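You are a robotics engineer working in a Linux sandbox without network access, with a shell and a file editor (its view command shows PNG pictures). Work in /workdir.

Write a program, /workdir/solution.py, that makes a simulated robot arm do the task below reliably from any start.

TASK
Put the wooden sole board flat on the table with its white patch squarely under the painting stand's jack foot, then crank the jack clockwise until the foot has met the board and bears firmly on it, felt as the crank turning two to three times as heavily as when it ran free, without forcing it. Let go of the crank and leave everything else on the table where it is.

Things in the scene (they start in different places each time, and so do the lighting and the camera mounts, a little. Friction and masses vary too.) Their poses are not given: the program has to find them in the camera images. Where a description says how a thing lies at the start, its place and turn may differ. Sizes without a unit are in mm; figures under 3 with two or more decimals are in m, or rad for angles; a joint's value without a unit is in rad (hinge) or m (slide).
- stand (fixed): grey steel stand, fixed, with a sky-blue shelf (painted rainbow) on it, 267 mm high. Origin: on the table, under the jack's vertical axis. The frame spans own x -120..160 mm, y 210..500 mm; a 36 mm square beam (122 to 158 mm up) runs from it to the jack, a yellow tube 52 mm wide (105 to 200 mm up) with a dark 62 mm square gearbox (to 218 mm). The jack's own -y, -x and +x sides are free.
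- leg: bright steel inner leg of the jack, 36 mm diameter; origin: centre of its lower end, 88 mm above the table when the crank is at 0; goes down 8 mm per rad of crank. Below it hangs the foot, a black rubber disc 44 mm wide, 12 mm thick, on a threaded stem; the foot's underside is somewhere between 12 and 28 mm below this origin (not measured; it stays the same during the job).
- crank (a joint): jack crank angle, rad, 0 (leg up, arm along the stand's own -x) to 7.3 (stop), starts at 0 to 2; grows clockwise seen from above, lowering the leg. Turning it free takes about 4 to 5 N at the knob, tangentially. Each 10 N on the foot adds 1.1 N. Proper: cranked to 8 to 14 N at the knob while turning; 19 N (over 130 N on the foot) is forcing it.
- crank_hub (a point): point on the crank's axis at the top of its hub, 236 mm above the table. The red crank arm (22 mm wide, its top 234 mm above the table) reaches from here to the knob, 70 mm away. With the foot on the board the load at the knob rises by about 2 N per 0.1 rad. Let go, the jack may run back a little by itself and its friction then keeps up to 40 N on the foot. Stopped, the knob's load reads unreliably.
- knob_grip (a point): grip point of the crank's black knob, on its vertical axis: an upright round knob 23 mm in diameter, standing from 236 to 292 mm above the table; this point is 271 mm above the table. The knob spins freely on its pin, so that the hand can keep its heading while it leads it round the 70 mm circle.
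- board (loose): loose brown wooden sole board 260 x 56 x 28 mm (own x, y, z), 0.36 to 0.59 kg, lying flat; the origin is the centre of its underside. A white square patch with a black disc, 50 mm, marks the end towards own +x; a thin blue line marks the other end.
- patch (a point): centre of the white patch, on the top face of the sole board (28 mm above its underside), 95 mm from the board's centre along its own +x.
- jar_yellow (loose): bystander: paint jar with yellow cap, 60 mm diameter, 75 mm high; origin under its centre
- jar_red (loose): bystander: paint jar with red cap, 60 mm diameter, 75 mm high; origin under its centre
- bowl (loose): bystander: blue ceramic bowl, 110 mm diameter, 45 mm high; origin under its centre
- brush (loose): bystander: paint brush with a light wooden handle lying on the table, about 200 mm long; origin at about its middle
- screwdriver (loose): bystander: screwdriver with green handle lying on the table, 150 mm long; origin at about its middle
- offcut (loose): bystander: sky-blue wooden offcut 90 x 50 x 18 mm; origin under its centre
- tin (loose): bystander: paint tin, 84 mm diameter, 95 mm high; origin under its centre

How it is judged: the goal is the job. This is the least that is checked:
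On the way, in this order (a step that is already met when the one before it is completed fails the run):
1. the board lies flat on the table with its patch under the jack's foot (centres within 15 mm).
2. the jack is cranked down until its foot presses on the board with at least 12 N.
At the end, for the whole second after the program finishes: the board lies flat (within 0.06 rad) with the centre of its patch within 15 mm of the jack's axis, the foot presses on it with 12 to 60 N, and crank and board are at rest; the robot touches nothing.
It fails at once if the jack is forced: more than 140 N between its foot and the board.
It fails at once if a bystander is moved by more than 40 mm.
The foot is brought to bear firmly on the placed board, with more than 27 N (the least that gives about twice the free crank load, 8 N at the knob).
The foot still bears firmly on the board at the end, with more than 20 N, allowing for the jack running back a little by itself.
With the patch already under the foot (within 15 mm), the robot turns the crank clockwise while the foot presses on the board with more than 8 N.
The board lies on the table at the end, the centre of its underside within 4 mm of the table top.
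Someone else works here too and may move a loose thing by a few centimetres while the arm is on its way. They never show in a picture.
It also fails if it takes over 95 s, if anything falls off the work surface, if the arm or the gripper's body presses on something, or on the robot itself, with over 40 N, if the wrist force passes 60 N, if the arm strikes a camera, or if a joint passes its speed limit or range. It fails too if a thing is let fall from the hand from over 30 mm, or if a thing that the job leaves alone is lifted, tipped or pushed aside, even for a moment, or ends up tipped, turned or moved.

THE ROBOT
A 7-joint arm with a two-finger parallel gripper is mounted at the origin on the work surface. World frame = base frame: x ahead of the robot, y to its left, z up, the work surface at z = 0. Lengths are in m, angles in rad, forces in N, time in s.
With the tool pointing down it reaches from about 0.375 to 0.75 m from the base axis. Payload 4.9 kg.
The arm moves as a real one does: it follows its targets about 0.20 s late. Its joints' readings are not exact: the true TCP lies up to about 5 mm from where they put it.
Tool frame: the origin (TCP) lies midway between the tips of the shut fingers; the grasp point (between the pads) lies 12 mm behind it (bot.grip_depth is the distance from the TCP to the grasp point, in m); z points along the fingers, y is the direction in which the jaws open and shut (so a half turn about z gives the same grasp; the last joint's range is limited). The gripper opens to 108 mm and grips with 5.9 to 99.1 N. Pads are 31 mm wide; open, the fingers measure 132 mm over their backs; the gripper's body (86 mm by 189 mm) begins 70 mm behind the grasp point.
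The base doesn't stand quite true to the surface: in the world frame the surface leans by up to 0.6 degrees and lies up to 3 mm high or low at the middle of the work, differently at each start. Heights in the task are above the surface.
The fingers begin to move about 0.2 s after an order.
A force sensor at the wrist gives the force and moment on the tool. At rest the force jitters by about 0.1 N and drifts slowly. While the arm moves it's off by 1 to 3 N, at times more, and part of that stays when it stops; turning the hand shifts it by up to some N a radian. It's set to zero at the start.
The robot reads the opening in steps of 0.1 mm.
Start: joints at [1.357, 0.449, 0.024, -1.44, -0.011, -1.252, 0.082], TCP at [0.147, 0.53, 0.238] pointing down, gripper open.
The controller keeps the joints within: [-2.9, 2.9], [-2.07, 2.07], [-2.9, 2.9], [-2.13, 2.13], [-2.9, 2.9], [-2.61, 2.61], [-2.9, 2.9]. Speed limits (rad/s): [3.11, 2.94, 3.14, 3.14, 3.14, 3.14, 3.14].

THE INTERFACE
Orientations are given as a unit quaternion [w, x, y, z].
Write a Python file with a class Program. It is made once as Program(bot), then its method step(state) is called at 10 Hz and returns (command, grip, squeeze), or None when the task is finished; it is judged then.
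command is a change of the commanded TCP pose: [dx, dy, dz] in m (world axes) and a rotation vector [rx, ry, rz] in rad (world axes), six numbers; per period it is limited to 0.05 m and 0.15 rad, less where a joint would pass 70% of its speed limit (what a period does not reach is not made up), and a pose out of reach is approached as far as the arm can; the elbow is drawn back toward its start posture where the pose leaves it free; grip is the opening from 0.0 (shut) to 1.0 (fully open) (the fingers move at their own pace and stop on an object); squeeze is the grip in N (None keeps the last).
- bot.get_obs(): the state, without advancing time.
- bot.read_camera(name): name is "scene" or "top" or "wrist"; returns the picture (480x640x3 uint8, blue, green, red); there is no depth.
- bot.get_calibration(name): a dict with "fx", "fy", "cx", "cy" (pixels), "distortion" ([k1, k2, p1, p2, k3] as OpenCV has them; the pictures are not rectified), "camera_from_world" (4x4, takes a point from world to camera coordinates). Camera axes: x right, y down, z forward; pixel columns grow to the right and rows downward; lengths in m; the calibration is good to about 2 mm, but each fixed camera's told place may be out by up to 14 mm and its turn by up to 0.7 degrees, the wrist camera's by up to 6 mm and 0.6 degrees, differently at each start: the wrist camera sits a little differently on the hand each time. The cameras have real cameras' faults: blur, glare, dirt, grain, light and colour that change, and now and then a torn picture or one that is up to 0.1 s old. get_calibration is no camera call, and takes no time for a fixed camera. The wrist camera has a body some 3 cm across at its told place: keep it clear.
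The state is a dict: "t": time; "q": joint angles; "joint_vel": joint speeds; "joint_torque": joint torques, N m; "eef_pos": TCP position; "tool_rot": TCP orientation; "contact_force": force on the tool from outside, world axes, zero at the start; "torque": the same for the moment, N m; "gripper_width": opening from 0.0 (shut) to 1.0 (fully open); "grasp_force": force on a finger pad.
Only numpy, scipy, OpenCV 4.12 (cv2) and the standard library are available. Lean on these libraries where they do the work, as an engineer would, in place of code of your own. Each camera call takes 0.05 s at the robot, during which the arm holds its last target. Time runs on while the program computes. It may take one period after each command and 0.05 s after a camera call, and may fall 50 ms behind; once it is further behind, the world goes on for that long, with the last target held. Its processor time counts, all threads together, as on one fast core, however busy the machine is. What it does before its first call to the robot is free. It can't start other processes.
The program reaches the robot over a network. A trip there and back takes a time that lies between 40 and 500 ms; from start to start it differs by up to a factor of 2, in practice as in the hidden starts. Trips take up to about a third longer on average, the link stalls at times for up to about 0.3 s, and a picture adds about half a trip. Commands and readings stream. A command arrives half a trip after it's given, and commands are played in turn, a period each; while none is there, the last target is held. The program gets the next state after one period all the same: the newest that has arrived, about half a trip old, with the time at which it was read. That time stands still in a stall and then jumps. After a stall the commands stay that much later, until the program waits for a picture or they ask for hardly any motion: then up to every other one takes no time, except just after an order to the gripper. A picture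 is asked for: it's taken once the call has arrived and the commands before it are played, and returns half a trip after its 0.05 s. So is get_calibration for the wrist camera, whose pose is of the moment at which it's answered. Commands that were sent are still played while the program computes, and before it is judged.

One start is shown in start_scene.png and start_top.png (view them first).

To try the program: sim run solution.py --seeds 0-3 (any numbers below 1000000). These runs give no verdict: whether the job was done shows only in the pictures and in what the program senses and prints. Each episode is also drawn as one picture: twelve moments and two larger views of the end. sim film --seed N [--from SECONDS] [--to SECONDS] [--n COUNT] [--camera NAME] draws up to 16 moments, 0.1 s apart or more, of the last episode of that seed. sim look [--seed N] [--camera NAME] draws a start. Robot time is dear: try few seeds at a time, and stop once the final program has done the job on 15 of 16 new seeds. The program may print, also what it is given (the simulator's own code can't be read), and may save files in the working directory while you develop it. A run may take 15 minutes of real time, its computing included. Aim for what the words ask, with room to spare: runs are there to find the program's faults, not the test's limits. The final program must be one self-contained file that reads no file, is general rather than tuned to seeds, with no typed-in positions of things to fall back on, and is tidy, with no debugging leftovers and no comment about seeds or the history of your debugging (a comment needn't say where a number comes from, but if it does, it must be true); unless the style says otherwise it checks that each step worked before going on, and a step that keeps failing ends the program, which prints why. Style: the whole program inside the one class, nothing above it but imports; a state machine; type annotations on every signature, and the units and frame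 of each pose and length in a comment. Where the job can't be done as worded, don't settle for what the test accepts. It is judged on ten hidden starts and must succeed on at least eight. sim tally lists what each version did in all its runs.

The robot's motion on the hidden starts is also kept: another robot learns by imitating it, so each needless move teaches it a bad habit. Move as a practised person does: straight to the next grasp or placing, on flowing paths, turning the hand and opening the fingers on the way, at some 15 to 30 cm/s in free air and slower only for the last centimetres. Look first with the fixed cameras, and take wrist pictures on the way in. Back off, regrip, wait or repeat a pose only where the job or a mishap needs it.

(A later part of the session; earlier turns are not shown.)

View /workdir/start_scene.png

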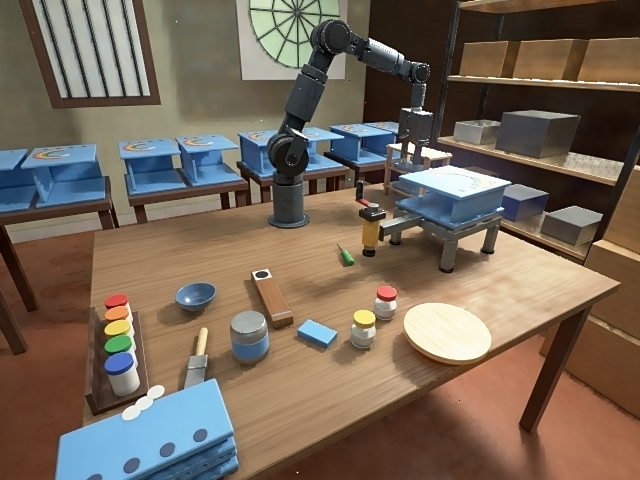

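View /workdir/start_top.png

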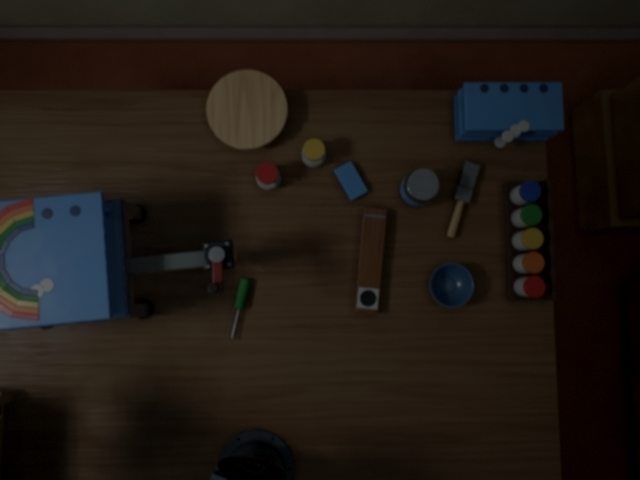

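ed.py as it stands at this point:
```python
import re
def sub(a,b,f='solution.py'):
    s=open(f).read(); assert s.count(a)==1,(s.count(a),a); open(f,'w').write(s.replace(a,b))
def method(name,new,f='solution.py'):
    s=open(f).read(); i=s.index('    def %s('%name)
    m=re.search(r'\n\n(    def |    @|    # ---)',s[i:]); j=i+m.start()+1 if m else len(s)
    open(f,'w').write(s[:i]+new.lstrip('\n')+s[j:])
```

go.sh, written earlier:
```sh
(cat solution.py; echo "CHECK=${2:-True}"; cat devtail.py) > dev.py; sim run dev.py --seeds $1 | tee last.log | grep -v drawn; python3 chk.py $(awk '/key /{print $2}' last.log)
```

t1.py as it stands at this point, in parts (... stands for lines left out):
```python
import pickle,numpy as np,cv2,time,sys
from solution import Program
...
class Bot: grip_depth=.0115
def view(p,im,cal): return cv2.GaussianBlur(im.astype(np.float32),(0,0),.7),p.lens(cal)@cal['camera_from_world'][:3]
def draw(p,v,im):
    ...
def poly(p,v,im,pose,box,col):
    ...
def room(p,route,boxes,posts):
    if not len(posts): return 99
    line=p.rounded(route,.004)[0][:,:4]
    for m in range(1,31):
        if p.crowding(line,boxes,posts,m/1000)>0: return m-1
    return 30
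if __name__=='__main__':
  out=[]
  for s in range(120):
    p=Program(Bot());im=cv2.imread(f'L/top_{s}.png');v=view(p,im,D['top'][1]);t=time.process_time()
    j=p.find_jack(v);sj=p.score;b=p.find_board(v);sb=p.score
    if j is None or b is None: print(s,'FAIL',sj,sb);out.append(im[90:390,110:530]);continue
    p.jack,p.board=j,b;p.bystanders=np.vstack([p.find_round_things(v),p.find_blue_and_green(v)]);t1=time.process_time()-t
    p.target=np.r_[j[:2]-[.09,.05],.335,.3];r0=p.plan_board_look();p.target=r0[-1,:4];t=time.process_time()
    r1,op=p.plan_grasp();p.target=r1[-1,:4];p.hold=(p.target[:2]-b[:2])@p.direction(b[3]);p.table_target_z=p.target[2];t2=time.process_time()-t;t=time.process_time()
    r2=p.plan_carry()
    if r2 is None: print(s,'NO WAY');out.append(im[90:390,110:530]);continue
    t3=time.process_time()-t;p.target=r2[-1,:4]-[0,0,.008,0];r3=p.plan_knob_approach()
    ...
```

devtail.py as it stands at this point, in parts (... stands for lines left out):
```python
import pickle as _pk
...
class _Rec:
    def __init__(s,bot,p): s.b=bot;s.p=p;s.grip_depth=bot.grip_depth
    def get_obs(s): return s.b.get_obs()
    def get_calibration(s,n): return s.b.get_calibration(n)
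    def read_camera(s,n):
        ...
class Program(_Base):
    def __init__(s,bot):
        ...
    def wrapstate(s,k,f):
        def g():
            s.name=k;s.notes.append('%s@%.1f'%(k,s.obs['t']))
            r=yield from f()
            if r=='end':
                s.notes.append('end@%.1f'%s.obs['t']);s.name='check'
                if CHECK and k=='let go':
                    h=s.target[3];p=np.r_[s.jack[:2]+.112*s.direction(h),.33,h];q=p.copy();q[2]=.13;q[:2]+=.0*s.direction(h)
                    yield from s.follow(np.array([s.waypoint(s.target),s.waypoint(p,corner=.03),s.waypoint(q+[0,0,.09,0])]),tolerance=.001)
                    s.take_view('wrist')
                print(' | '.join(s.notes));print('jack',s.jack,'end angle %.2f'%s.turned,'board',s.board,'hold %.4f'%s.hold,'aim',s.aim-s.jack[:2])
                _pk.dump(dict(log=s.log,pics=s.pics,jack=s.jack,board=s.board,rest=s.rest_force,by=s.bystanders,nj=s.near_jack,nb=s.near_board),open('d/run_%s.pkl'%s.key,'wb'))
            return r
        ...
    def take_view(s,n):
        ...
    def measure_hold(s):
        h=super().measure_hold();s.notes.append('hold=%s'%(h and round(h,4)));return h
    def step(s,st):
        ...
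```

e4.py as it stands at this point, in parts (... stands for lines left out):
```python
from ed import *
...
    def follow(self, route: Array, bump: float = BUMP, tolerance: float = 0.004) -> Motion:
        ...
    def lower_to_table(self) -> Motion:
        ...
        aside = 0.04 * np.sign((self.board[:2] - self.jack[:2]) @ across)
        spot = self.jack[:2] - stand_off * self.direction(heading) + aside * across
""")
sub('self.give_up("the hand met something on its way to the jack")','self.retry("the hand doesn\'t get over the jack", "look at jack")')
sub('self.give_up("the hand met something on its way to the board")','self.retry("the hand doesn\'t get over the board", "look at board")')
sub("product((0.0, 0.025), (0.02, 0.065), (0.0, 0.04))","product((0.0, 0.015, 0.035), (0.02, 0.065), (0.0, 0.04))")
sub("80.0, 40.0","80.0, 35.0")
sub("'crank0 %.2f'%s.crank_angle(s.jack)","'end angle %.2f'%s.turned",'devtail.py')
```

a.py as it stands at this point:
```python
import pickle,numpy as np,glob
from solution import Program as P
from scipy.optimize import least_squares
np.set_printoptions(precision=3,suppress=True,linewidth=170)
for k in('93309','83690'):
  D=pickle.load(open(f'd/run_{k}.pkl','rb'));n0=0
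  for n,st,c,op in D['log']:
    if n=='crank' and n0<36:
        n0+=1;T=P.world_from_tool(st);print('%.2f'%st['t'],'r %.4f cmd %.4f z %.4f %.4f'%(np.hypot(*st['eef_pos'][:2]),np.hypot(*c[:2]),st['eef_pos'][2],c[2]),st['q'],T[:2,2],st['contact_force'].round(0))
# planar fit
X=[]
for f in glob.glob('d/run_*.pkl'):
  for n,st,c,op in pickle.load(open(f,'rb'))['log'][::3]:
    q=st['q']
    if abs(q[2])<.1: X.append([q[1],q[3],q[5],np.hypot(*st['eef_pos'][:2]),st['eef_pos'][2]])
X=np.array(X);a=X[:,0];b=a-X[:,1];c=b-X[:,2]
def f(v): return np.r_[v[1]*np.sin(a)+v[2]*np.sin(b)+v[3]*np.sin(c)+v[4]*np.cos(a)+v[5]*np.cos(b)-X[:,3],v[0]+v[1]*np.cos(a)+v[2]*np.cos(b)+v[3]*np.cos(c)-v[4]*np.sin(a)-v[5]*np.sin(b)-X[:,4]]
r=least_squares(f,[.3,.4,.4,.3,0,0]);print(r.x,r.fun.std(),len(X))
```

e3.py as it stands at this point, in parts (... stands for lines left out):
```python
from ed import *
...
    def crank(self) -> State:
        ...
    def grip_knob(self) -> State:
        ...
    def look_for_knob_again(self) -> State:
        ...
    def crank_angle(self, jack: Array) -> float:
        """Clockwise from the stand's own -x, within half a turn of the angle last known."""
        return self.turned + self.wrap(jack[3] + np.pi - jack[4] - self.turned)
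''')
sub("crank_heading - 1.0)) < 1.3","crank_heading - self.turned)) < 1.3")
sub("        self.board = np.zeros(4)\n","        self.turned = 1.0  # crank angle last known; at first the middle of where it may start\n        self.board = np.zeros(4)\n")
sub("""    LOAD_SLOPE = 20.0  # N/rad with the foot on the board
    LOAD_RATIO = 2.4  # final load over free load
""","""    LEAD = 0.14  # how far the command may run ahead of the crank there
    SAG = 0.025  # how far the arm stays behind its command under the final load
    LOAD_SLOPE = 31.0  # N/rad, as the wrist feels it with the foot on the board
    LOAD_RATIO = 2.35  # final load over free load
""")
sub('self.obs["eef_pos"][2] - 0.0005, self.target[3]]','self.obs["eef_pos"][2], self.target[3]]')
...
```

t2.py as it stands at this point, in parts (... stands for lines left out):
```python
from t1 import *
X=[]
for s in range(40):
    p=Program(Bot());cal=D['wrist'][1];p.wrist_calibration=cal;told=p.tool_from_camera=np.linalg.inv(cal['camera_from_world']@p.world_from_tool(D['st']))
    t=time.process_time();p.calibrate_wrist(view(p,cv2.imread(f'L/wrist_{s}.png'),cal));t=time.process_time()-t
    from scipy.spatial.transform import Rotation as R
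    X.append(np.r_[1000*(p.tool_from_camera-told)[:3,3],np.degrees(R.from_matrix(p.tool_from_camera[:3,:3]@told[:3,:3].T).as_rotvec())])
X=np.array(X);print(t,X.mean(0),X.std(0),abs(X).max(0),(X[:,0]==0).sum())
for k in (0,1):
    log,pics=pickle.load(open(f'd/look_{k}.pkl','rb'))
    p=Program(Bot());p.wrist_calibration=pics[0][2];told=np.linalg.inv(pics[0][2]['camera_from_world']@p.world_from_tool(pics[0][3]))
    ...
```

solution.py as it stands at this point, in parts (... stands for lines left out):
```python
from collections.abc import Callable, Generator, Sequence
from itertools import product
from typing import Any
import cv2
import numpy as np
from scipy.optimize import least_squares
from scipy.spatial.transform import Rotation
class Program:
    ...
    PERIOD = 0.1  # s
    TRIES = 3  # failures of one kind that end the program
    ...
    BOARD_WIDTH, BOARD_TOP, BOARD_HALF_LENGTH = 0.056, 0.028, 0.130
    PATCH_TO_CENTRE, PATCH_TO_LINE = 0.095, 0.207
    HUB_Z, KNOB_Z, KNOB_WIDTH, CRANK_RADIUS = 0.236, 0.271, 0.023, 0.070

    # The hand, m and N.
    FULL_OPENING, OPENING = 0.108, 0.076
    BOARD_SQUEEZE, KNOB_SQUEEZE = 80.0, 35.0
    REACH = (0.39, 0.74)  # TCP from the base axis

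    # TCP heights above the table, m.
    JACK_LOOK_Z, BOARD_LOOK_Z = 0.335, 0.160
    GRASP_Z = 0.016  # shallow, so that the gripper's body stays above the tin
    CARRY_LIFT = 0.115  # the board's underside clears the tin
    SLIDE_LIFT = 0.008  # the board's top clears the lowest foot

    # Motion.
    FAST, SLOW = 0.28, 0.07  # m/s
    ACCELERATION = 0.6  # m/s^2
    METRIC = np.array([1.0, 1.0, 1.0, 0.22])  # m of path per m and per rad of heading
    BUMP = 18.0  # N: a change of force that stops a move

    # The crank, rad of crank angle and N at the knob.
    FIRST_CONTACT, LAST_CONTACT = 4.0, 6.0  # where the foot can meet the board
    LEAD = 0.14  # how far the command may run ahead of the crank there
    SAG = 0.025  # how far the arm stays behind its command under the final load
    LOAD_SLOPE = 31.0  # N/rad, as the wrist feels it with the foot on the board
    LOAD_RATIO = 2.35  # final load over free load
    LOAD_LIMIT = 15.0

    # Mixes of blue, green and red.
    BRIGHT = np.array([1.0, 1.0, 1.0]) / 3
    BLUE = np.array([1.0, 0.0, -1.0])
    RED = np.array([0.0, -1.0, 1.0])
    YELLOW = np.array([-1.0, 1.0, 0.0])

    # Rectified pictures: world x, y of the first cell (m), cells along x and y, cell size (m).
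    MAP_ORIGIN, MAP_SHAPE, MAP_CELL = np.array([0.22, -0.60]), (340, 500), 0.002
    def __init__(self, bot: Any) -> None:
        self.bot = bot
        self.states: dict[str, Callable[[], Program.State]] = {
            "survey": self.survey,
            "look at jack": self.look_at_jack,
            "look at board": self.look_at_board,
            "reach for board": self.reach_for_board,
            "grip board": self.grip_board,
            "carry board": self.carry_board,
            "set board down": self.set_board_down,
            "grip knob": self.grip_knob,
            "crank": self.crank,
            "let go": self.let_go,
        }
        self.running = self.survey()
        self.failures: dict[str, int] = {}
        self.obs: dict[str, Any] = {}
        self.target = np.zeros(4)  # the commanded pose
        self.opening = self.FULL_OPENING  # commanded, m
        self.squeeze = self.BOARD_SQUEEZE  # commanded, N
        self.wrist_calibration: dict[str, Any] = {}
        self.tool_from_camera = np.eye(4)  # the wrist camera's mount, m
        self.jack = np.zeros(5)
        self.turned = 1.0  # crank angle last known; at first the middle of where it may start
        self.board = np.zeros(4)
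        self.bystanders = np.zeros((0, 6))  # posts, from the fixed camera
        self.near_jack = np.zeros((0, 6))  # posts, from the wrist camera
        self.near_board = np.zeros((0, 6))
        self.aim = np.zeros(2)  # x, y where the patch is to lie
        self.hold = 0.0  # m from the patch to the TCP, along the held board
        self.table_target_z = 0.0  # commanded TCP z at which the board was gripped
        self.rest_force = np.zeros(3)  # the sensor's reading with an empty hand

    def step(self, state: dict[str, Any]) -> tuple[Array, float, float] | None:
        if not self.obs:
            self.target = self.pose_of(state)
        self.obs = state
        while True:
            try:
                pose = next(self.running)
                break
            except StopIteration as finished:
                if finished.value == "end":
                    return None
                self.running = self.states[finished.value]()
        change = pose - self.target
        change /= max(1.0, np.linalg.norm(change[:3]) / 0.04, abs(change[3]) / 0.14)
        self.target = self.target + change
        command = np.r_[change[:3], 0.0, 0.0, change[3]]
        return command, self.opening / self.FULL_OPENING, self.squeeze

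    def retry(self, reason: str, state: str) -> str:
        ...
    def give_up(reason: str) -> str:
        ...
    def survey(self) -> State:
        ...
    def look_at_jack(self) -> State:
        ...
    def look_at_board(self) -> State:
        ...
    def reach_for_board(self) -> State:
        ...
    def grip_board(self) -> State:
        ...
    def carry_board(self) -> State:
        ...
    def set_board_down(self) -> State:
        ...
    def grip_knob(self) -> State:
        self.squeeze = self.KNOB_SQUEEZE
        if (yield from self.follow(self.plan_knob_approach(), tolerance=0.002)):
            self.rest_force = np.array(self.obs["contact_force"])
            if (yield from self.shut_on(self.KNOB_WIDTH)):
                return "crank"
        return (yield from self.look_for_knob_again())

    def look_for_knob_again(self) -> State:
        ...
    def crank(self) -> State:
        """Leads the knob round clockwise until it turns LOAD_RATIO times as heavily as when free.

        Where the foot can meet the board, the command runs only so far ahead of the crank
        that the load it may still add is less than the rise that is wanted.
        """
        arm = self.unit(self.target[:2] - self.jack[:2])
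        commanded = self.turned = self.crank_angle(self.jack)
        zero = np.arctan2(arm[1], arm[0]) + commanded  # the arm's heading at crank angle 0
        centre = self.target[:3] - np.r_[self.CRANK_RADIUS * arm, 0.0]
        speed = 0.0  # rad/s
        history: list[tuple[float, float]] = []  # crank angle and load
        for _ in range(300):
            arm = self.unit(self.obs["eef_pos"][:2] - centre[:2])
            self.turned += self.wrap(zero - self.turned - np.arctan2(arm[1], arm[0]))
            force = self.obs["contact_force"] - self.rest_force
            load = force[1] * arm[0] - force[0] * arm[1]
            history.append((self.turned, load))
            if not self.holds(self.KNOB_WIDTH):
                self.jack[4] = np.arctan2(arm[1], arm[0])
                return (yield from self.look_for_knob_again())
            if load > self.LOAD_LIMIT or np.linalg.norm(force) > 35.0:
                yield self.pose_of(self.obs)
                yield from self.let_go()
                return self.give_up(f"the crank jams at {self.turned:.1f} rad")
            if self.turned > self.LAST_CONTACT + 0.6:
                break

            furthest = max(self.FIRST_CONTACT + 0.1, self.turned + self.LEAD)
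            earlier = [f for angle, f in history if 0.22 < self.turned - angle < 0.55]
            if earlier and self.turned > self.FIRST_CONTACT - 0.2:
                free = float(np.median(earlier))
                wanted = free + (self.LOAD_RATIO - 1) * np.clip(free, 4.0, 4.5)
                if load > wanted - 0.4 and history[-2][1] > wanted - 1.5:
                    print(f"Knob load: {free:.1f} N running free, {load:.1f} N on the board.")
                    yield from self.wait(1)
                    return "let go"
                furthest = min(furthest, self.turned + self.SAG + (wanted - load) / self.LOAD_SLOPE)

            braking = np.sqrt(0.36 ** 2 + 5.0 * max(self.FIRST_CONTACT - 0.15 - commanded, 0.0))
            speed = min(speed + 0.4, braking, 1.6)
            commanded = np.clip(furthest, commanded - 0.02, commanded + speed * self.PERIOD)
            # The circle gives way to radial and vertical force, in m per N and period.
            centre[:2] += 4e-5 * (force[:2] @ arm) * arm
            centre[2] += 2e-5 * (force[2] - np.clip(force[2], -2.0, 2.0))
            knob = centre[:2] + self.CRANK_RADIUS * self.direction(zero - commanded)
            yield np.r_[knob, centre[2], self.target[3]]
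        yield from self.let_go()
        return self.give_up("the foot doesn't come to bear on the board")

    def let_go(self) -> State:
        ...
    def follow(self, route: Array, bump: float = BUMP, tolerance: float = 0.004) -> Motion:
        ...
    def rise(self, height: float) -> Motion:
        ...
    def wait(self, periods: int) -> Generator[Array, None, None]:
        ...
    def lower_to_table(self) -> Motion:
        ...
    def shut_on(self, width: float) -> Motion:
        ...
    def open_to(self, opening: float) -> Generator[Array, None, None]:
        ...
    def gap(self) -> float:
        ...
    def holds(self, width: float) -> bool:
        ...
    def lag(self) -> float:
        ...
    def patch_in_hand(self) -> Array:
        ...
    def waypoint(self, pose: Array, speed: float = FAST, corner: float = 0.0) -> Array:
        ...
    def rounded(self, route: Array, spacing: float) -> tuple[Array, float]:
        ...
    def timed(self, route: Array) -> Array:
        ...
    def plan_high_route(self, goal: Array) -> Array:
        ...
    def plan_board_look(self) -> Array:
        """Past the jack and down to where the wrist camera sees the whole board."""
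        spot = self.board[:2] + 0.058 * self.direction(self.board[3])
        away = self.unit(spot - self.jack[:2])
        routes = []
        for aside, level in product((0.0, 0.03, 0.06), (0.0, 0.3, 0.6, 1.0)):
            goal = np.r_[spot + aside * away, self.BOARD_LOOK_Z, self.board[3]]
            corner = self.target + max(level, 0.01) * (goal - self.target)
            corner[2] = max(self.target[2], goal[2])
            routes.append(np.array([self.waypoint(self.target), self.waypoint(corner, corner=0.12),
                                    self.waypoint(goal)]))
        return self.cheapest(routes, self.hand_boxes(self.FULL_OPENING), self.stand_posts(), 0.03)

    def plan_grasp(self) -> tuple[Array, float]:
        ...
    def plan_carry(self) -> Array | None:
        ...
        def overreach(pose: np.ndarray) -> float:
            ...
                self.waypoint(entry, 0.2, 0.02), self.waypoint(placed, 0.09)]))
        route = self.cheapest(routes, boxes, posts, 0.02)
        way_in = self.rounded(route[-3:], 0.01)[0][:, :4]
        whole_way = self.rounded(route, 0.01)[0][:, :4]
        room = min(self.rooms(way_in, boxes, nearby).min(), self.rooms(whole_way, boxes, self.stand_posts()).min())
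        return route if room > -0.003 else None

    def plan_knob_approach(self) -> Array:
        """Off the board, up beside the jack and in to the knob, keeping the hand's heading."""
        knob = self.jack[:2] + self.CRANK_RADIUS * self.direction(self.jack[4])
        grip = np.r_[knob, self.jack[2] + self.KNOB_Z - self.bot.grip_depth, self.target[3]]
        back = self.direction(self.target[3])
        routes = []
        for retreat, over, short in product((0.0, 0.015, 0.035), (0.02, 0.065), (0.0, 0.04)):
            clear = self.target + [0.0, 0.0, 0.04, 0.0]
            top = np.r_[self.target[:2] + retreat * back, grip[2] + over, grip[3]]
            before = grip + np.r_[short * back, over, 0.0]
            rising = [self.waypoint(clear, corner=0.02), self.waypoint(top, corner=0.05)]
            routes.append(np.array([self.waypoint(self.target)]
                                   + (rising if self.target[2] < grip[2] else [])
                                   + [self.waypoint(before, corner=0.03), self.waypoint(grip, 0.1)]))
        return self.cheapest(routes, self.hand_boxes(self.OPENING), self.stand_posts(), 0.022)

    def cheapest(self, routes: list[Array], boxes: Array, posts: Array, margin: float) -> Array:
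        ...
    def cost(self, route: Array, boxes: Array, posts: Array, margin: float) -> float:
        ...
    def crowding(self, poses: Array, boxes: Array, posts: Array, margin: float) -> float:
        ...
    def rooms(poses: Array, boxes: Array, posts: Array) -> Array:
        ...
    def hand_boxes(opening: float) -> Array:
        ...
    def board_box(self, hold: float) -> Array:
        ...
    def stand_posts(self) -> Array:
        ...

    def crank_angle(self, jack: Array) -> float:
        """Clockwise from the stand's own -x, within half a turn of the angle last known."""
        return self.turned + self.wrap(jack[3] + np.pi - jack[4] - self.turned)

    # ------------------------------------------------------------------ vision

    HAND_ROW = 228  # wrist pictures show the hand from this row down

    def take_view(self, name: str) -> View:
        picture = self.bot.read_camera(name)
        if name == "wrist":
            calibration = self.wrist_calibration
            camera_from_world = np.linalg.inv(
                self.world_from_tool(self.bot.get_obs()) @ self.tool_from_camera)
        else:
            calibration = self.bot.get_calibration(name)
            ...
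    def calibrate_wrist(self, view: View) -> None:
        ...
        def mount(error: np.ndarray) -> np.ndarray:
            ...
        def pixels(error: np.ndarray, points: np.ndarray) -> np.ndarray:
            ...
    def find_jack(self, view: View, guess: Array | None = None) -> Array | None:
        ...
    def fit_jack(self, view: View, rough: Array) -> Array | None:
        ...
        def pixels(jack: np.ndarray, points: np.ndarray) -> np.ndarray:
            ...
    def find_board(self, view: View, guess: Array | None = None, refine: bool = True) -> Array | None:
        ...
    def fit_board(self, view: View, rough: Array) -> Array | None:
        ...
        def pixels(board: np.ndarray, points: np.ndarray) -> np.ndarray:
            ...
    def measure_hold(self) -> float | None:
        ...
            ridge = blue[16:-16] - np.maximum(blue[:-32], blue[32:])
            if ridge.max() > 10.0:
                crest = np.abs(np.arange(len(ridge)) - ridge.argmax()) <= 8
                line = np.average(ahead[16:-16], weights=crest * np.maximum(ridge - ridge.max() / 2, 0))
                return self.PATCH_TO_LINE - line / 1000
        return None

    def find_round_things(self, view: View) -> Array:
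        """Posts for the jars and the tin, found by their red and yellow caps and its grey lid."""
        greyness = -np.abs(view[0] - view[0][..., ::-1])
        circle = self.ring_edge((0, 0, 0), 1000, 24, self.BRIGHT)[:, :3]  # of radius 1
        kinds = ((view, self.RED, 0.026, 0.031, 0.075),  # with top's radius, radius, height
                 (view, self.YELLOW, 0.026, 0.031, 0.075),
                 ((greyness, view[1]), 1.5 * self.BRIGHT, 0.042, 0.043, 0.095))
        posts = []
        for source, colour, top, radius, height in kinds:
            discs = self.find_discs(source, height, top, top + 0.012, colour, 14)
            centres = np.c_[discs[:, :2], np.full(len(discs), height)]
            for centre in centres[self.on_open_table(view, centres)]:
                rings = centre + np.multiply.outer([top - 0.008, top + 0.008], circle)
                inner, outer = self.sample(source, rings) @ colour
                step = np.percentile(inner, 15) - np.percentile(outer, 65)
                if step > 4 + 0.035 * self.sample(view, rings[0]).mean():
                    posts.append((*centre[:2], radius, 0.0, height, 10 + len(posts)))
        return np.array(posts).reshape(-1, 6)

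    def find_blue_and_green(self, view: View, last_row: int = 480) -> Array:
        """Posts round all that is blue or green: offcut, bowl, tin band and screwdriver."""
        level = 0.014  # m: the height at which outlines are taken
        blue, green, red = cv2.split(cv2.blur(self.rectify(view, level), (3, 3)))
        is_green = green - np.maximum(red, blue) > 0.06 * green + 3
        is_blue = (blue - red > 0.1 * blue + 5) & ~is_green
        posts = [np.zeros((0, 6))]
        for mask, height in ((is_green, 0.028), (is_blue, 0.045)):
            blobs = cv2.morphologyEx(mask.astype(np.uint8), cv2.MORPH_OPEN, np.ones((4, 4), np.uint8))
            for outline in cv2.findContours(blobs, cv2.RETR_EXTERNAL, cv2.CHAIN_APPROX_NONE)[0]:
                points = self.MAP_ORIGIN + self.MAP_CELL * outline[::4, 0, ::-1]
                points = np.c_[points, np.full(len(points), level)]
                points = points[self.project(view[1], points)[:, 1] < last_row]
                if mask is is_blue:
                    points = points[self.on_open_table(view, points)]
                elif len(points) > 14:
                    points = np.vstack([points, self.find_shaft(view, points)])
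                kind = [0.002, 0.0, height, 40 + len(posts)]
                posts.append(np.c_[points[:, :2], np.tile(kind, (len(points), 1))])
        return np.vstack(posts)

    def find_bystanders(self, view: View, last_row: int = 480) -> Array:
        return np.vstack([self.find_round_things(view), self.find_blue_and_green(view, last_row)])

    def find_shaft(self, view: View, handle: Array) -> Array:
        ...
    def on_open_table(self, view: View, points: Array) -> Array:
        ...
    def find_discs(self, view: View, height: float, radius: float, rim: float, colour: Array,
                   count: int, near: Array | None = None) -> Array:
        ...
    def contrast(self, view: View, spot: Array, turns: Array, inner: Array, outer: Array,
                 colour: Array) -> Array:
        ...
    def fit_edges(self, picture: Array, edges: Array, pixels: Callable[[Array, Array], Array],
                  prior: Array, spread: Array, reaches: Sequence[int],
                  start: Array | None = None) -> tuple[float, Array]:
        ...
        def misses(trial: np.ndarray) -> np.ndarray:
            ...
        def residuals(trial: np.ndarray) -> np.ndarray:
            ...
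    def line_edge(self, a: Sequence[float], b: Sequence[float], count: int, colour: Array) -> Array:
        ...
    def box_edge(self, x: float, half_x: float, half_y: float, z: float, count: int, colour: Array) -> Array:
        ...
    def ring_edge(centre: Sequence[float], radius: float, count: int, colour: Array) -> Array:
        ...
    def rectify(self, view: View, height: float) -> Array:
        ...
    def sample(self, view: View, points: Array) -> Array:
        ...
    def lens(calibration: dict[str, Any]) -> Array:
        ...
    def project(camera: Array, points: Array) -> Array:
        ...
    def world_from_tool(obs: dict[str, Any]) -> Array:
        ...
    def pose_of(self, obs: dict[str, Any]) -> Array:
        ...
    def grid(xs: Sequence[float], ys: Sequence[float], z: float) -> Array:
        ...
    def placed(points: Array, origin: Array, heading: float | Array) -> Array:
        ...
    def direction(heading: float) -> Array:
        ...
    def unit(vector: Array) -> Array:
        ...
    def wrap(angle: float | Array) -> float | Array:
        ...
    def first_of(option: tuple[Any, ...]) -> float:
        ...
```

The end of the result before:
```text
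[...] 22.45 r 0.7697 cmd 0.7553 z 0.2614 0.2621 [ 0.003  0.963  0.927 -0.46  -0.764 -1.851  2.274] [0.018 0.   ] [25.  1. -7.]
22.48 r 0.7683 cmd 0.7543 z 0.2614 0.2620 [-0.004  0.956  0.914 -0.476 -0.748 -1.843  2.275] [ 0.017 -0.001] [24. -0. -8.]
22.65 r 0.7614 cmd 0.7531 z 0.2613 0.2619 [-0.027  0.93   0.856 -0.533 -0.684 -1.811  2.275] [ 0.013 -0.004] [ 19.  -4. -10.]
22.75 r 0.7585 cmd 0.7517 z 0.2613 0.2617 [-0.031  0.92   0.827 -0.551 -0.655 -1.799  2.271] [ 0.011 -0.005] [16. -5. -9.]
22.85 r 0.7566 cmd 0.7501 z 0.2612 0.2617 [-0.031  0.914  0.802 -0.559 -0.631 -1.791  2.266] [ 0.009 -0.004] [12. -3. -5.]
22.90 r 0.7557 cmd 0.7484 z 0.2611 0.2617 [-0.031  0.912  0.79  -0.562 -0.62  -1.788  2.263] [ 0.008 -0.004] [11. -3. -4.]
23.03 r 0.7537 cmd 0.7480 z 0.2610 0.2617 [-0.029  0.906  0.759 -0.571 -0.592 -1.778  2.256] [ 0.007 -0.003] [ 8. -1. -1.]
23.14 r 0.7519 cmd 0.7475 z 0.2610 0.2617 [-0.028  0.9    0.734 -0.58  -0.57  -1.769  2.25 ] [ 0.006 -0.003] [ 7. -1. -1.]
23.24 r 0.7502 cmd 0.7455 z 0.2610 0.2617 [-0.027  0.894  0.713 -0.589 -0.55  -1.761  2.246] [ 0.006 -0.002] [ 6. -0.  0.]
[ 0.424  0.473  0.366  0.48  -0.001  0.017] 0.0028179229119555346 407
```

```bash
cd /workdir; cat > e6.py <<'E'
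from ed import *
sub("""        self.target = self.target + change
        command = np.r_[change[:3], 0.0, 0.0, change[3]]
        return command, self.opening / self.FULL_OPENING, self.squeeze
""","""        before = self.attitude()
        self.target = self.target + change
        if self.target[2] > self.LEAN_FROM_Z:
            self.lean += np.clip(self.wanted_lean - self.lean, -0.025, 0.025)
        command = np.r_[change[:3], (self.attitude() * before.inv()).as_rotvec()]
        return command, self.opening / self.FULL_OPENING, self.squeeze

    def attitude(self) -> Rotation:
        \"\"\"World from hand frame, as commanded.\"\"\"
        return Rotation.from_euler("ZY", [self.target[3], -self.lean])
""")
sub("        self.opening = self.FULL_OPENING  # commanded, m\n","""        self.lean = self.wanted_lean = 0.0  # rad about the jaw axis, fingers towards the heading
        self.opening = self.FULL_OPENING  # commanded, m
""")
sub("    REACH = (0.39, 0.74)  # TCP from the base axis\n","""    REACH = (0.39, 0.75)  # TCP from the base axis
    CRANK_REACH = 0.72  # further out, at the knob's height, the elbow is nearly straight
    WRIST_TO_TCP = 0.48
""")
sub("    SLIDE_LIFT =","    LEAN_FROM_Z = 0.22  # the hand only changes its lean above the gearbox\n    SLIDE_LIFT =")
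sub("""        if (yield from self.follow(self.plan_knob_approach(), tolerance=0.002)):
""","""        heading, self.wanted_lean = self.plan_crank_attitude()
        if (yield from self.follow(self.plan_knob_approach(heading), tolerance=0.002)):
""")
sub('''    def plan_knob_approach(self) -> Array:
        """Off the board, up beside the jack and in to the knob, keeping the hand's heading."""
''','''    def plan_crank_attitude(self) -> tuple[float, float]:
        """Heading and lean (rad) with which the arm reaches all round the crank's circle.

        For a distant jack the hand leans outwards about its jaw axis, which keeps the pads
        square on the knob, and turns just enough for that lean to gain the reach.
        """
        lacking = np.linalg.norm(self.jack[:2]) + self.CRANK_RADIUS - self.CRANK_REACH
        if lacking <= 0.0:
            return self.target[3], 0.0
        outwards = np.arctan2(self.jack[1], self.jack[0])
        turn = self.target[3] - outwards
        least_share = min(lacking / self.WRIST_TO_TCP / 0.2, 0.64)
        if abs(np.cos(turn)) < least_share:
            turn = np.copysign(np.arccos(np.copysign(least_share, np.cos(turn))), turn)
        return outwards + turn, lacking / self.WRIST_TO_TCP / np.cos(turn)

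    def plan_knob_approach(self, heading: float) -> Array:
        """Off the board, up beside the jack and in to the knob."""
''')
sub("self.bot.grip_depth, self.target[3]]","self.bot.grip_depth, heading]")
sub("grip[2] + over, grip[3]]","grip[2] + over, self.target[3]]")
sub("np.r_[short * back, over, 0.0]","np.r_[short * self.direction(heading), over, 0.0]")
sub("r3=p.plan_knob_approach()","r3=p.plan_knob_approach(p.plan_crank_attitude()[0])",'t1.py')
sub("h=s.target[3];p=","h=s.boardh;s.wanted_lean=0.;p=",'devtail.py')
sub("h=super().measure_hold();","h=super().measure_hold();s.boardh=s.target[3];",'devtail.py')
E
python3 e6.py; bash go.sh 48,60,13
```

View /workdir/m.png

```text
seed 48: ran (29.04 s, 0.46 s of it while the program computed)
  peaks (forces smoothed over 0.04 s; joint_speed as a share of its limit): {'wrist_N': 14.53, 'joint_speed': 0.38}; upsets: ['board was moved 16 mm at 6.1 s']
  printed:
    key 93309
    Knob load: 3.4 N running free, 8.5 N on the board.
    look at jack@0.0 | look at board@4.3 | reach for board@7.1 | grip board@9.2 | hold=0.1185 | carry board@9.9 | set board down@14.4 | hold=0.1187 | grip knob@16.6 | crank@20.2 | let go@24.2 | end@25.5
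    jack [ 0.7006  0.0965 -0.0046  0.2094  2.0462] end angle 4.44 board [ 0.4543 -0.2927 -0.0005 -0.4048] hold 0.1187 aim [0. 0.]
seed 60: ran (34.71 s, 0.41 s of it while the program computed)
  peaks (forces smoothed over 0.04 s; joint_speed as a share of its limit): {'wrist_N': 9.39, 'joint_speed': 0.39}
  printed:
    key 83690
    Knob load: 3.4 N running free, 8.6 N on the board.
    look at jack@0.0 | look at board@4.1 | reach for board@6.8 | grip board@8.6 | hold=0.118 | carry board@9.2 | set board down@13.8 | hold=0.1183 | grip knob@16.0 | crank@19.8 | let go@29.8 | end@31.1
    jack [ 0.6923  0.1384 -0.001   0.1129  3.2117] end angle 5.92 board [ 0.3818 -0.2468 -0.0004  0.0026] hold 0.1183 aim [0. 0.]
seed 13: ran (30.39 s, 0.36 s of it while the program computed)
  peaks (forces smoothed over 0.04 s; joint_speed as a share of its limit): {'wrist_N': 20.12, 'joint_speed': 0.39}
  printed:
    key 53773
    Knob load: 3.7 N running free, 8.9 N on the board.
    look at jack@0.0 | look at board@3.8 | reach for board@6.5 | grip board@8.5 | hold=0.1179 | carry board@9.2 | set board down@14.4 | hold=0.118 | grip knob@16.9 | crank@20.6 | let go@25.4 | end@26.9
    jack [ 0.696   0.1052 -0.0008 -0.0412  2.9455] end angle 4.28 board [ 0.3348 -0.3293  0.0009  0.4909] hold 0.1180 aim [0. 0.]
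3 run
93309 loads [3.4 3.4 3.2 3.4 3.6 2.9 3.2 3.5 3.1 3.2 4.4 5.3 6.6 7.4 8.1 8.5 8.5 8.7 8.8 8.6] maxrad 3.1 maxz 8.8 end 4.46
    [2.2, 1.6, 2.3, 3.5, 6.1, 13.1, 1.7, 11.0, 10.1, 2.1]
83690 loads [3.6 3.5 3.  3.6 3.4 3.3 3.4 3.2 3.8 3.8 5.4 6.5 7.  7.8 8.1 8.6 8.8 9.1 9.  9.1] maxrad 7.3 maxz 7.2 end 5.94
    [2.2, 2.6, 2.1, 1.2, 6.4, 8.1, 2.5, 10.1, 8.5, 1.7]
53773 loads [3.7 3.2 3.7 3.6 3.5 3.6 3.5 3.6 4.5 4.5 5.4 6.4 6.8 7.6 8.3 8.9 9.3 9.3 9.2 9.3] maxrad 7.4 maxz 5.5 end 4.28
    [2.0, 1.9, 2.0, 2.7, 5.3, 20.5, 2.1, 11.2, 11.2, 2.3]
```

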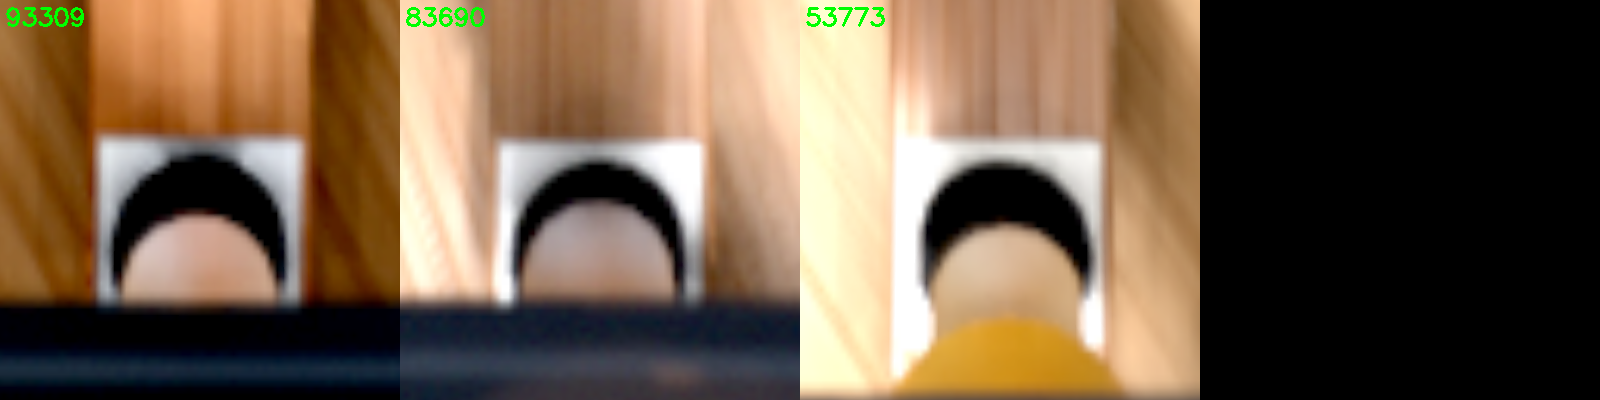

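```bash
cd /workdir; cat > ups.py <<'E'
import pickle,numpy as np,sys,re
from solution import Program as P
np.set_printoptions(precision=3,suppress=True)
L=[('76752',5.7),('79284',5.2),('93309',6.1)] if len(sys.argv)<2 else [(m[1],float(m[0])) for m in re.findall(r"moved \d+ mm at ([\d.]+) s'\]\n  printed:\n    key (\d+)",open('last.log').read())]
for k,t in L:
    D=pickle.load(open(f'd/run_{k}.pkl','rb'));T=[s['t'] for _,s,_,_ in D['log']];X=np.array([s['eef_pos'] for _,s,_,_ in D['log']])
    x=np.array([np.interp(t,T,c) for c in X.T]);b=D['board'];c=np.r_[b[:2]+.095*P.direction(b[3]),0]
    print(k,x-c,np.linalg.norm(x-c).round(3),'pic at',[round(p[4]['t'],2) for p in D['pics'] if p[0]=='look at board'])
E
python3 ups.py; sim film --seed 13 --from 25.4 --to 26.3 --n 4 --camera wrist
```

```text
76752 [-0.061  0.049  0.189] 0.205 pic at [6.43]
79284 [-0.063  0.096  0.272] 0.295 pic at [6.3]
93309 [0.007 0.139 0.226] 0.265 pic at [7.5]
picture: /workdir/pics/part_3_13.png
```

View /workdir/pics/part_3_13.png

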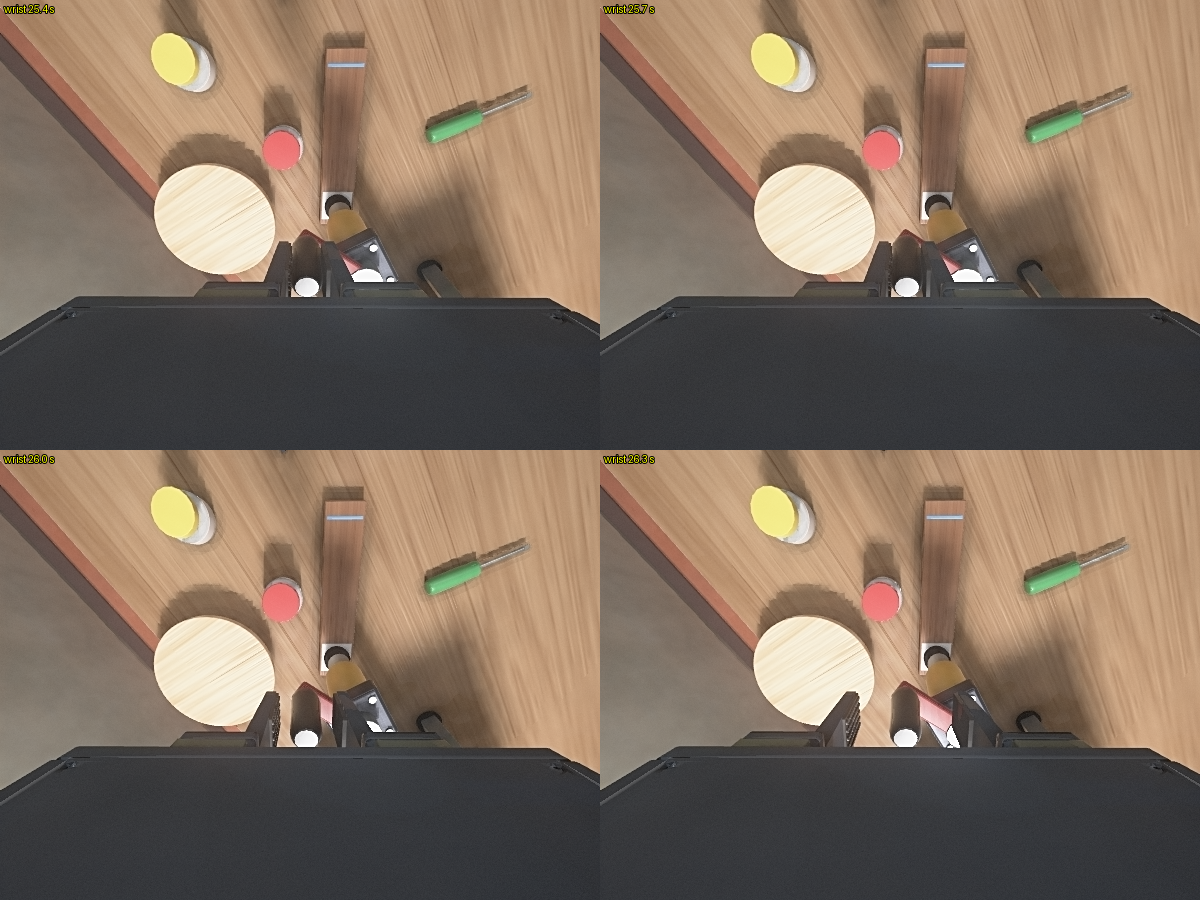

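```bash
cd /workdir; cat > ov.py <<'E'
from t1 import *
import glob
p=Program(Bot());o=[]
for k in sys.argv[1:]:
    R=pickle.load(open(f'd/run_{k}.pkl','rb'))
    for name,key in(('look at jack','nj'),('look at board','nb')):
        n,c,im,M,ob=[x for x in R['pics'] if x[0]==name][-1];im=cv2.convertScaleAbs(im,alpha=min(3,130/im[:230].mean()))
        for posts,col in((R['by'],(0,255,255)),(R[key],(255,0,255))):
          for x,y,r,lo,hi,g in posts:
            a=np.linspace(0,6.28,16);q=p.project(M,np.c_[x+r*np.cos(a),y+r*np.sin(a),0*a+(.014 if r<.01 else 0)])
            cv2.polylines(im,[q.round().astype(np.int32)],True,col,1)
        o.append(im[:300])
while len(o)%3:o.append(o[0]*0)
cv2.imwrite('m.png',np.vstack([np.hstack(o[i:i+3]) for i in range(0,len(o),3)]))
E
python3 ov.py 93309 83690 53773 76752 72104 79284 80782
```

View /workdir/m.png

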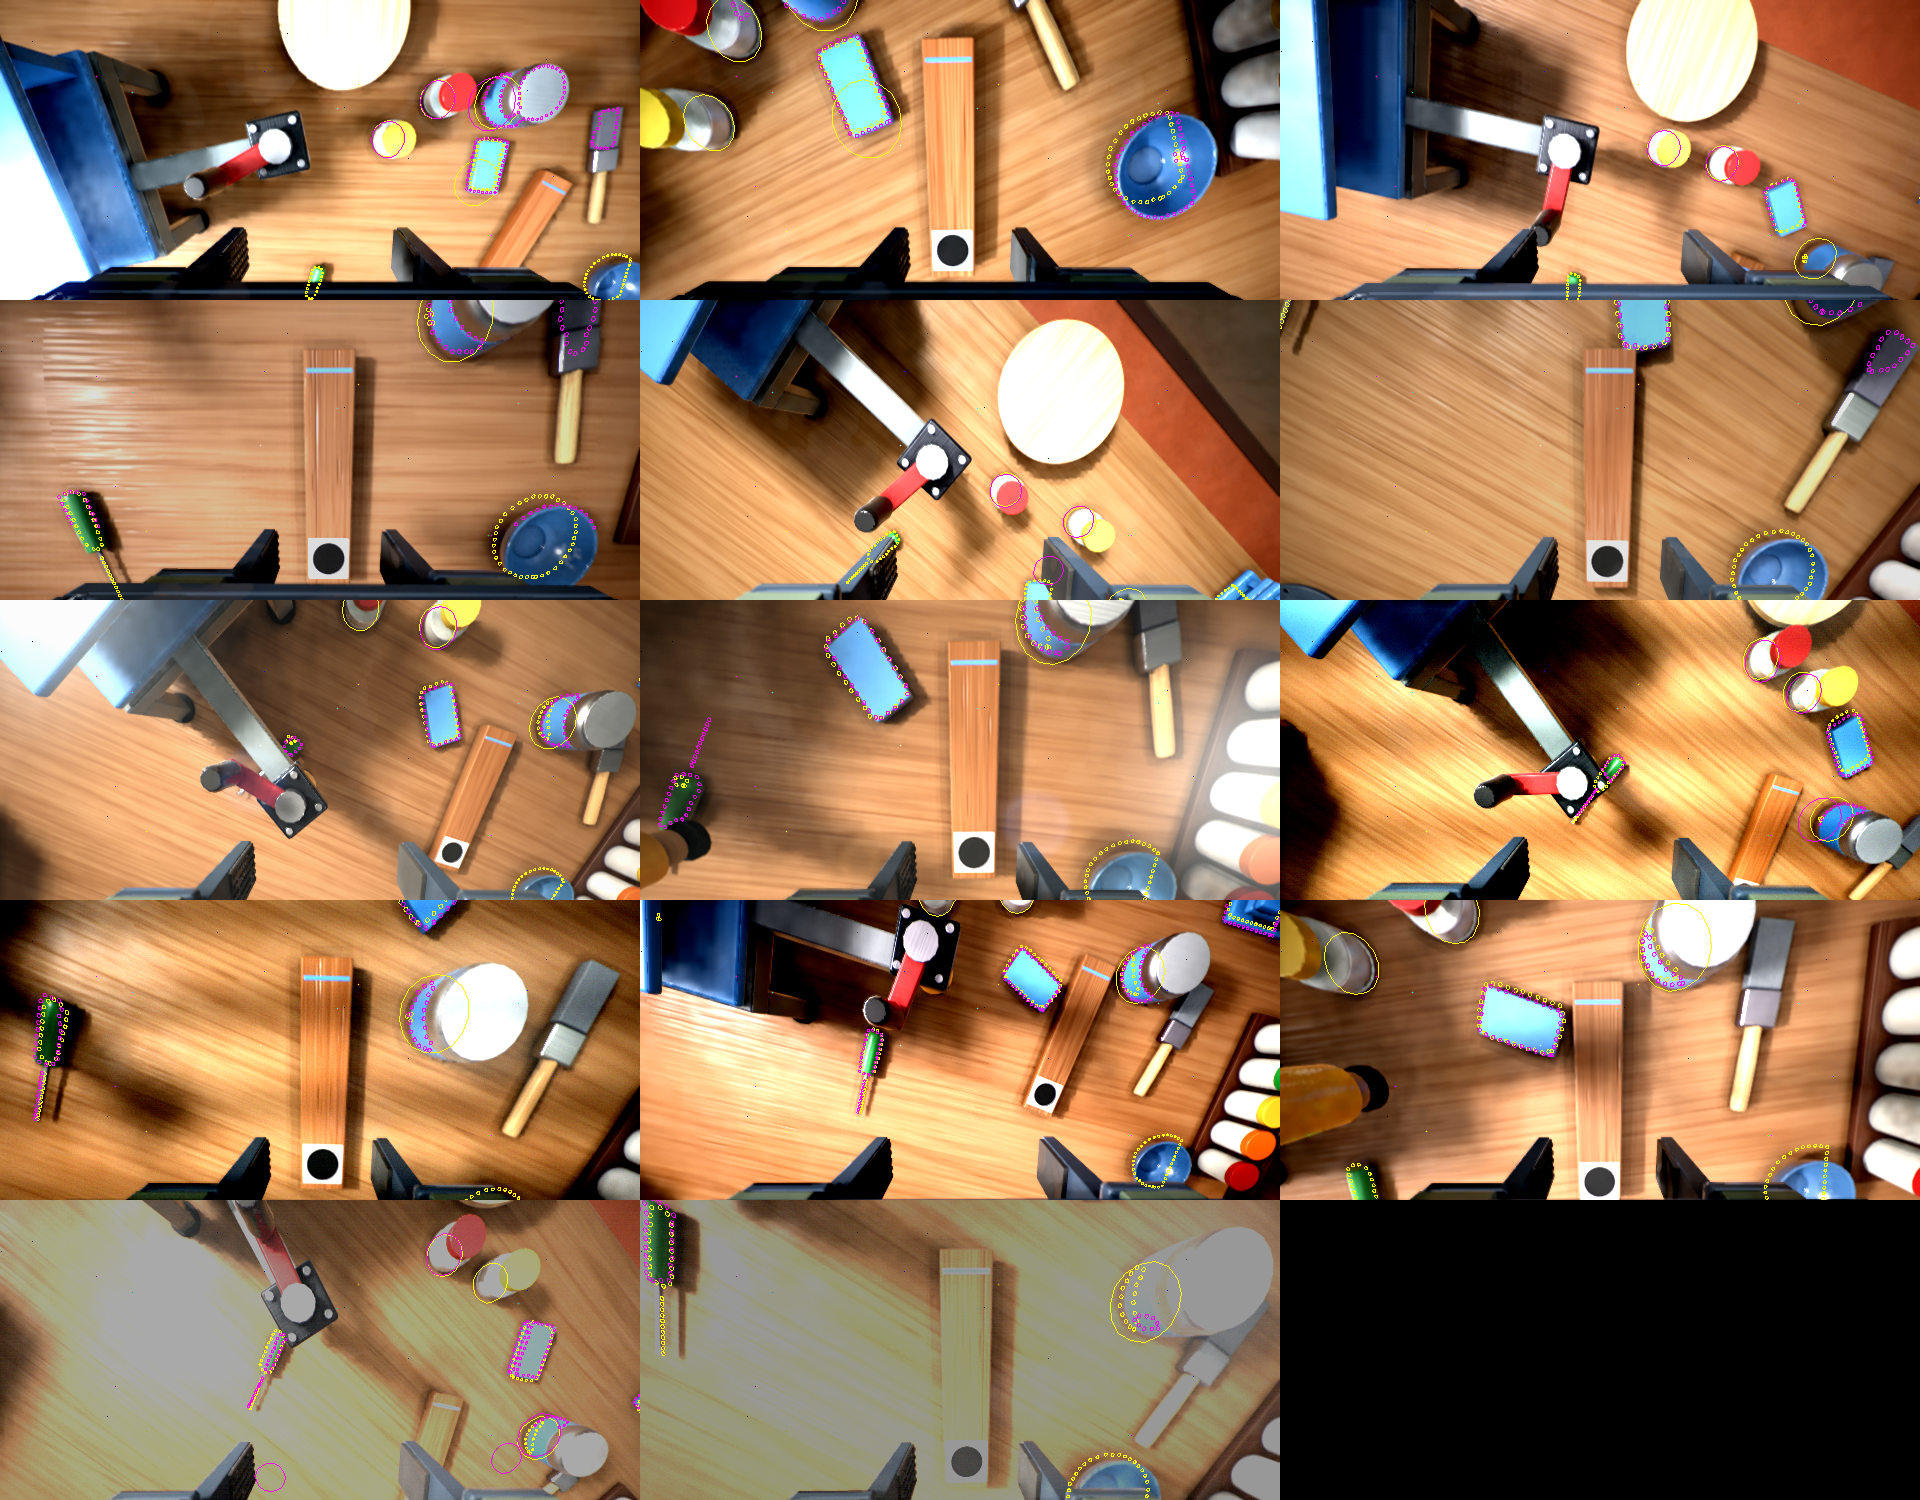

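```bash
cd /workdir; cat > e7.py <<'E'
from ed import *
sub("def find_round_things(self, view: View) -> Array:","def find_round_things(self, view: View, last_row: int) -> Array:")
sub("            for centre in centres[self.on_open_table(view, centres)]:","            in_sight = self.project(view[1], centres)[:, 1] < last_row - 20\n            for centre in centres[in_sight & self.on_open_table(view, centres)]:")
sub("self.find_round_things(view), ","self.find_round_things(view, last_row), ")
sub("def find_blue_and_green(self, view: View, last_row: int = 480)","def find_blue_and_green(self, view: View, last_row: int)")
sub("    HAND_ROW = 228  # wrist pictures show the hand from this row down\n\n","")
sub("    # Mixes of blue, green and red.\n","    HAND_ROW = 228  # wrist pictures show the hand from this row down\n\n    # Mixes of blue, green and red.\n")
sub("0.335, 0.160","0.335, 0.140");sub("0.058 * self.direction","0.048 * self.direction")
sub("LOAD_RATIO = 2.35","LOAD_RATIO = 2.4");sub("np.clip(free, 4.0, 4.5)","np.clip(free, 4.0, 4.2)")
sub("p.bystanders=np.vstack([p.find_round_things(v),p.find_blue_and_green(v)])","p.bystanders=p.find_bystanders(v)",'t1.py')
E
python3 e7.py; cat > t4.py <<'E'
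from t1 import *
import glob
print(sorted(int(np.percentile(cv2.imread(f'L/wrist_{s}.png')[20:220,420:520,0],50)) for s in range(40)))
rng=np.random.default_rng(0)
def aug(im,k):
    f=im.astype(np.float32)
    if k=='bright': f=f*1.3
    if k=='v.bright': f=f*1.7
    if k=='dark': f=f*.3+rng.normal(0,3,f.shape)
    if k=='blur': f=cv2.GaussianBlur(f,(0,0),2.2)+rng.normal(0,4,f.shape)
    if k=='glare': f=f*.4+140
    return cv2.GaussianBlur(f.clip(0,255).astype(np.float32),(0,0),.7)
for f in sorted(glob.glob('d/run_*')):
    R=pickle.load(open(f,'rb'));p=Program(Bot());row=f[6:11]
    J=[x for x in R['pics'] if x[0]=='look at jack'][-1];Bd=[x for x in R['pics'] if x[0]=='look at board'][-1];H=[x for x in R['pics'] if x[0]=='grip board'][-1]
    for k in('none','bright','v.bright','dark','blur','glare'):
        p.share=0;j=p.find_jack((aug(J[2],k),J[3]),R['jack']);a='J%.2f/%.2f %s'%(p.score,p.share,'XX' if j is None else '%.1f'%(1e3*np.linalg.norm(j[:2]+.07*p.direction(j[4])-R['jack'][:2]-.07*p.direction(R['jack'][4]))))
        p.share=0;b=p.find_board((aug(Bd[2],k),Bd[3]),R['board']);a+=' B%.2f/%.2f %s'%(p.score,p.share,'XX' if b is None else '%.1f'%(1e3*np.linalg.norm(b[:3]-R['board'][:3])))
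        p.take_view=lambda n:(aug(H[2],k),H[3]);p.bot.get_obs=lambda:H[4];h=p.measure_hold();a+=' H'+('XX' if h is None else '%.0f'%(h*1e3))
        row+=' | '+a
    print(row)
E
python3 t4.py
```

```text
[1, 14, 22, 22, 31, 33, 41, 43, 48, 52, 52, 54, 60, 62, 64, 65, 67, 77, 80, 80, 83, 83, 85, 88, 93, 93, 97, 104, 107, 110, 114, 118, 120, 125, 133, 152, 160, 167, 168, 185]
53773 | J0.87/0.89 0.0 B1.00/1.00 0.0 H118 | J0.85/0.83 0.4 B0.99/1.00 0.1 H118 | J0.82/0.81 0.2 B0.97/0.84 1.3 H118 | J0.84/0.91 0.1 B1.00/1.00 0.0 H118 | J0.87/0.83 0.4 B1.00/0.93 0.2 H118 | J0.86/0.89 0.0 B1.00/1.00 0.0 H118
63491 | J0.88/0.92 0.0 B1.00/0.92 0.0 H111 | J0.88/0.91 0.1 B1.00/0.95 0.2 H111 | J0.90/0.92 0.3 B1.00/1.00 0.3 H111 | J0.84/0.86 0.2 B1.00/0.97 0.2 H111 | J0.88/0.69 0.5 B1.00/0.97 0.3 H111 | J0.87/0.89 0.0 B1.00/0.92 0.0 H111
72104 | J0.85/0.86 0.0 B0.99/1.00 0.0 H109 | J0.85/0.87 0.0 B1.00/1.00 0.1 H109 | J0.84/0.88 0.1 B1.00/1.00 0.3 H109 | J0.78/0.86 0.0 B0.99/1.00 0.1 H109 | J0.83/0.80 0.3 B0.99/0.92 0.2 H109 | J0.82/0.84 0.0 B0.99/1.00 0.0 H109
76752 | J0.83/0.87 0.0 B1.00/1.00 0.0 H119 | J0.89/0.84 0.1 B1.00/0.99 0.3 H119 | J0.93/0.87 0.2 B0.99/0.86 1.1 H119 | J0.78/0.86 0.0 B1.00/0.97 0.2 H119 | J0.82/0.79 0.3 B1.00/0.83 0.3 H119 | J0.81/0.87 0.0 B1.00/1.00 0.0 H119
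79284 | J0.85/0.77 0.0 B0.99/0.97 0.0 H110 | J0.85/0.73 0.4 B0.96/0.92 0.3 H110 | J0.85/0.76 2.2 B0.85/0.72 1.3 H110 | J0.79/0.80 1.9 B0.99/0.97 0.1 H110 | J0.84/0.70 1.2 B0.99/0.87 0.5 H110 | J0.82/0.73 0.1 B0.99/0.97 0.0 H110
80782 | J0.58/0.81 0.0 B0.98/0.82 0.0 H111 | J0.42/0.00 XX B0.84/0.61 XX H111 | J0.44/0.00 XX B0.65/0.00 XX HXX | J0.56/0.76 0.7 B0.97/0.86 0.5 H111 | J0.58/0.67 0.3 B0.98/0.71 1.1 H111 | J0.57/0.79 0.4 B0.98/0.82 0.0 H111
83690 | J0.84/0.88 0.0 B1.00/1.00 0.0 H118 | J0.80/0.85 0.1 B0.99/0.99 0.6 H118 | J0.64/0.73 0.6 B0.97/0.75 2.1 H118 | J0.81/0.89 0.0 B1.00/1.00 0.1 H118 | J0.85/0.80 0.2 B1.00/0.93 0.1 H118 | J0.83/0.88 0.0 B1.00/1.00 0.0 H118
90894 | J0.75/0.62 0.0 B0.99/0.92 0.0 H92 | J0.72/0.40 XX B0.95/0.76 1.6 H92 | J0.67/0.39 XX B0.75/0.58 XX H91 | J0.73/0.64 0.8 B0.98/0.96 0.1 H92 | J0.75/0.50 XX B0.99/0.76 0.8 H92 | J0.75/0.55 3.5 B0.98/0.92 0.0 H92
93309 | J0.75/0.82 0.0 B1.00/1.00 0.0 H119 | J0.75/0.84 0.3 B1.00/1.00 0.1 H119 | J0.73/0.80 0.9 B0.99/0.97 0.4 H119 | J0.73/0.84 0.1 B1.00/0.97 0.1 H119 | J0.77/0.80 0.1 B1.00/0.88 0.7 H119 | J0.75/0.82 0.0 B1.00/1.00 0.0 H119
```

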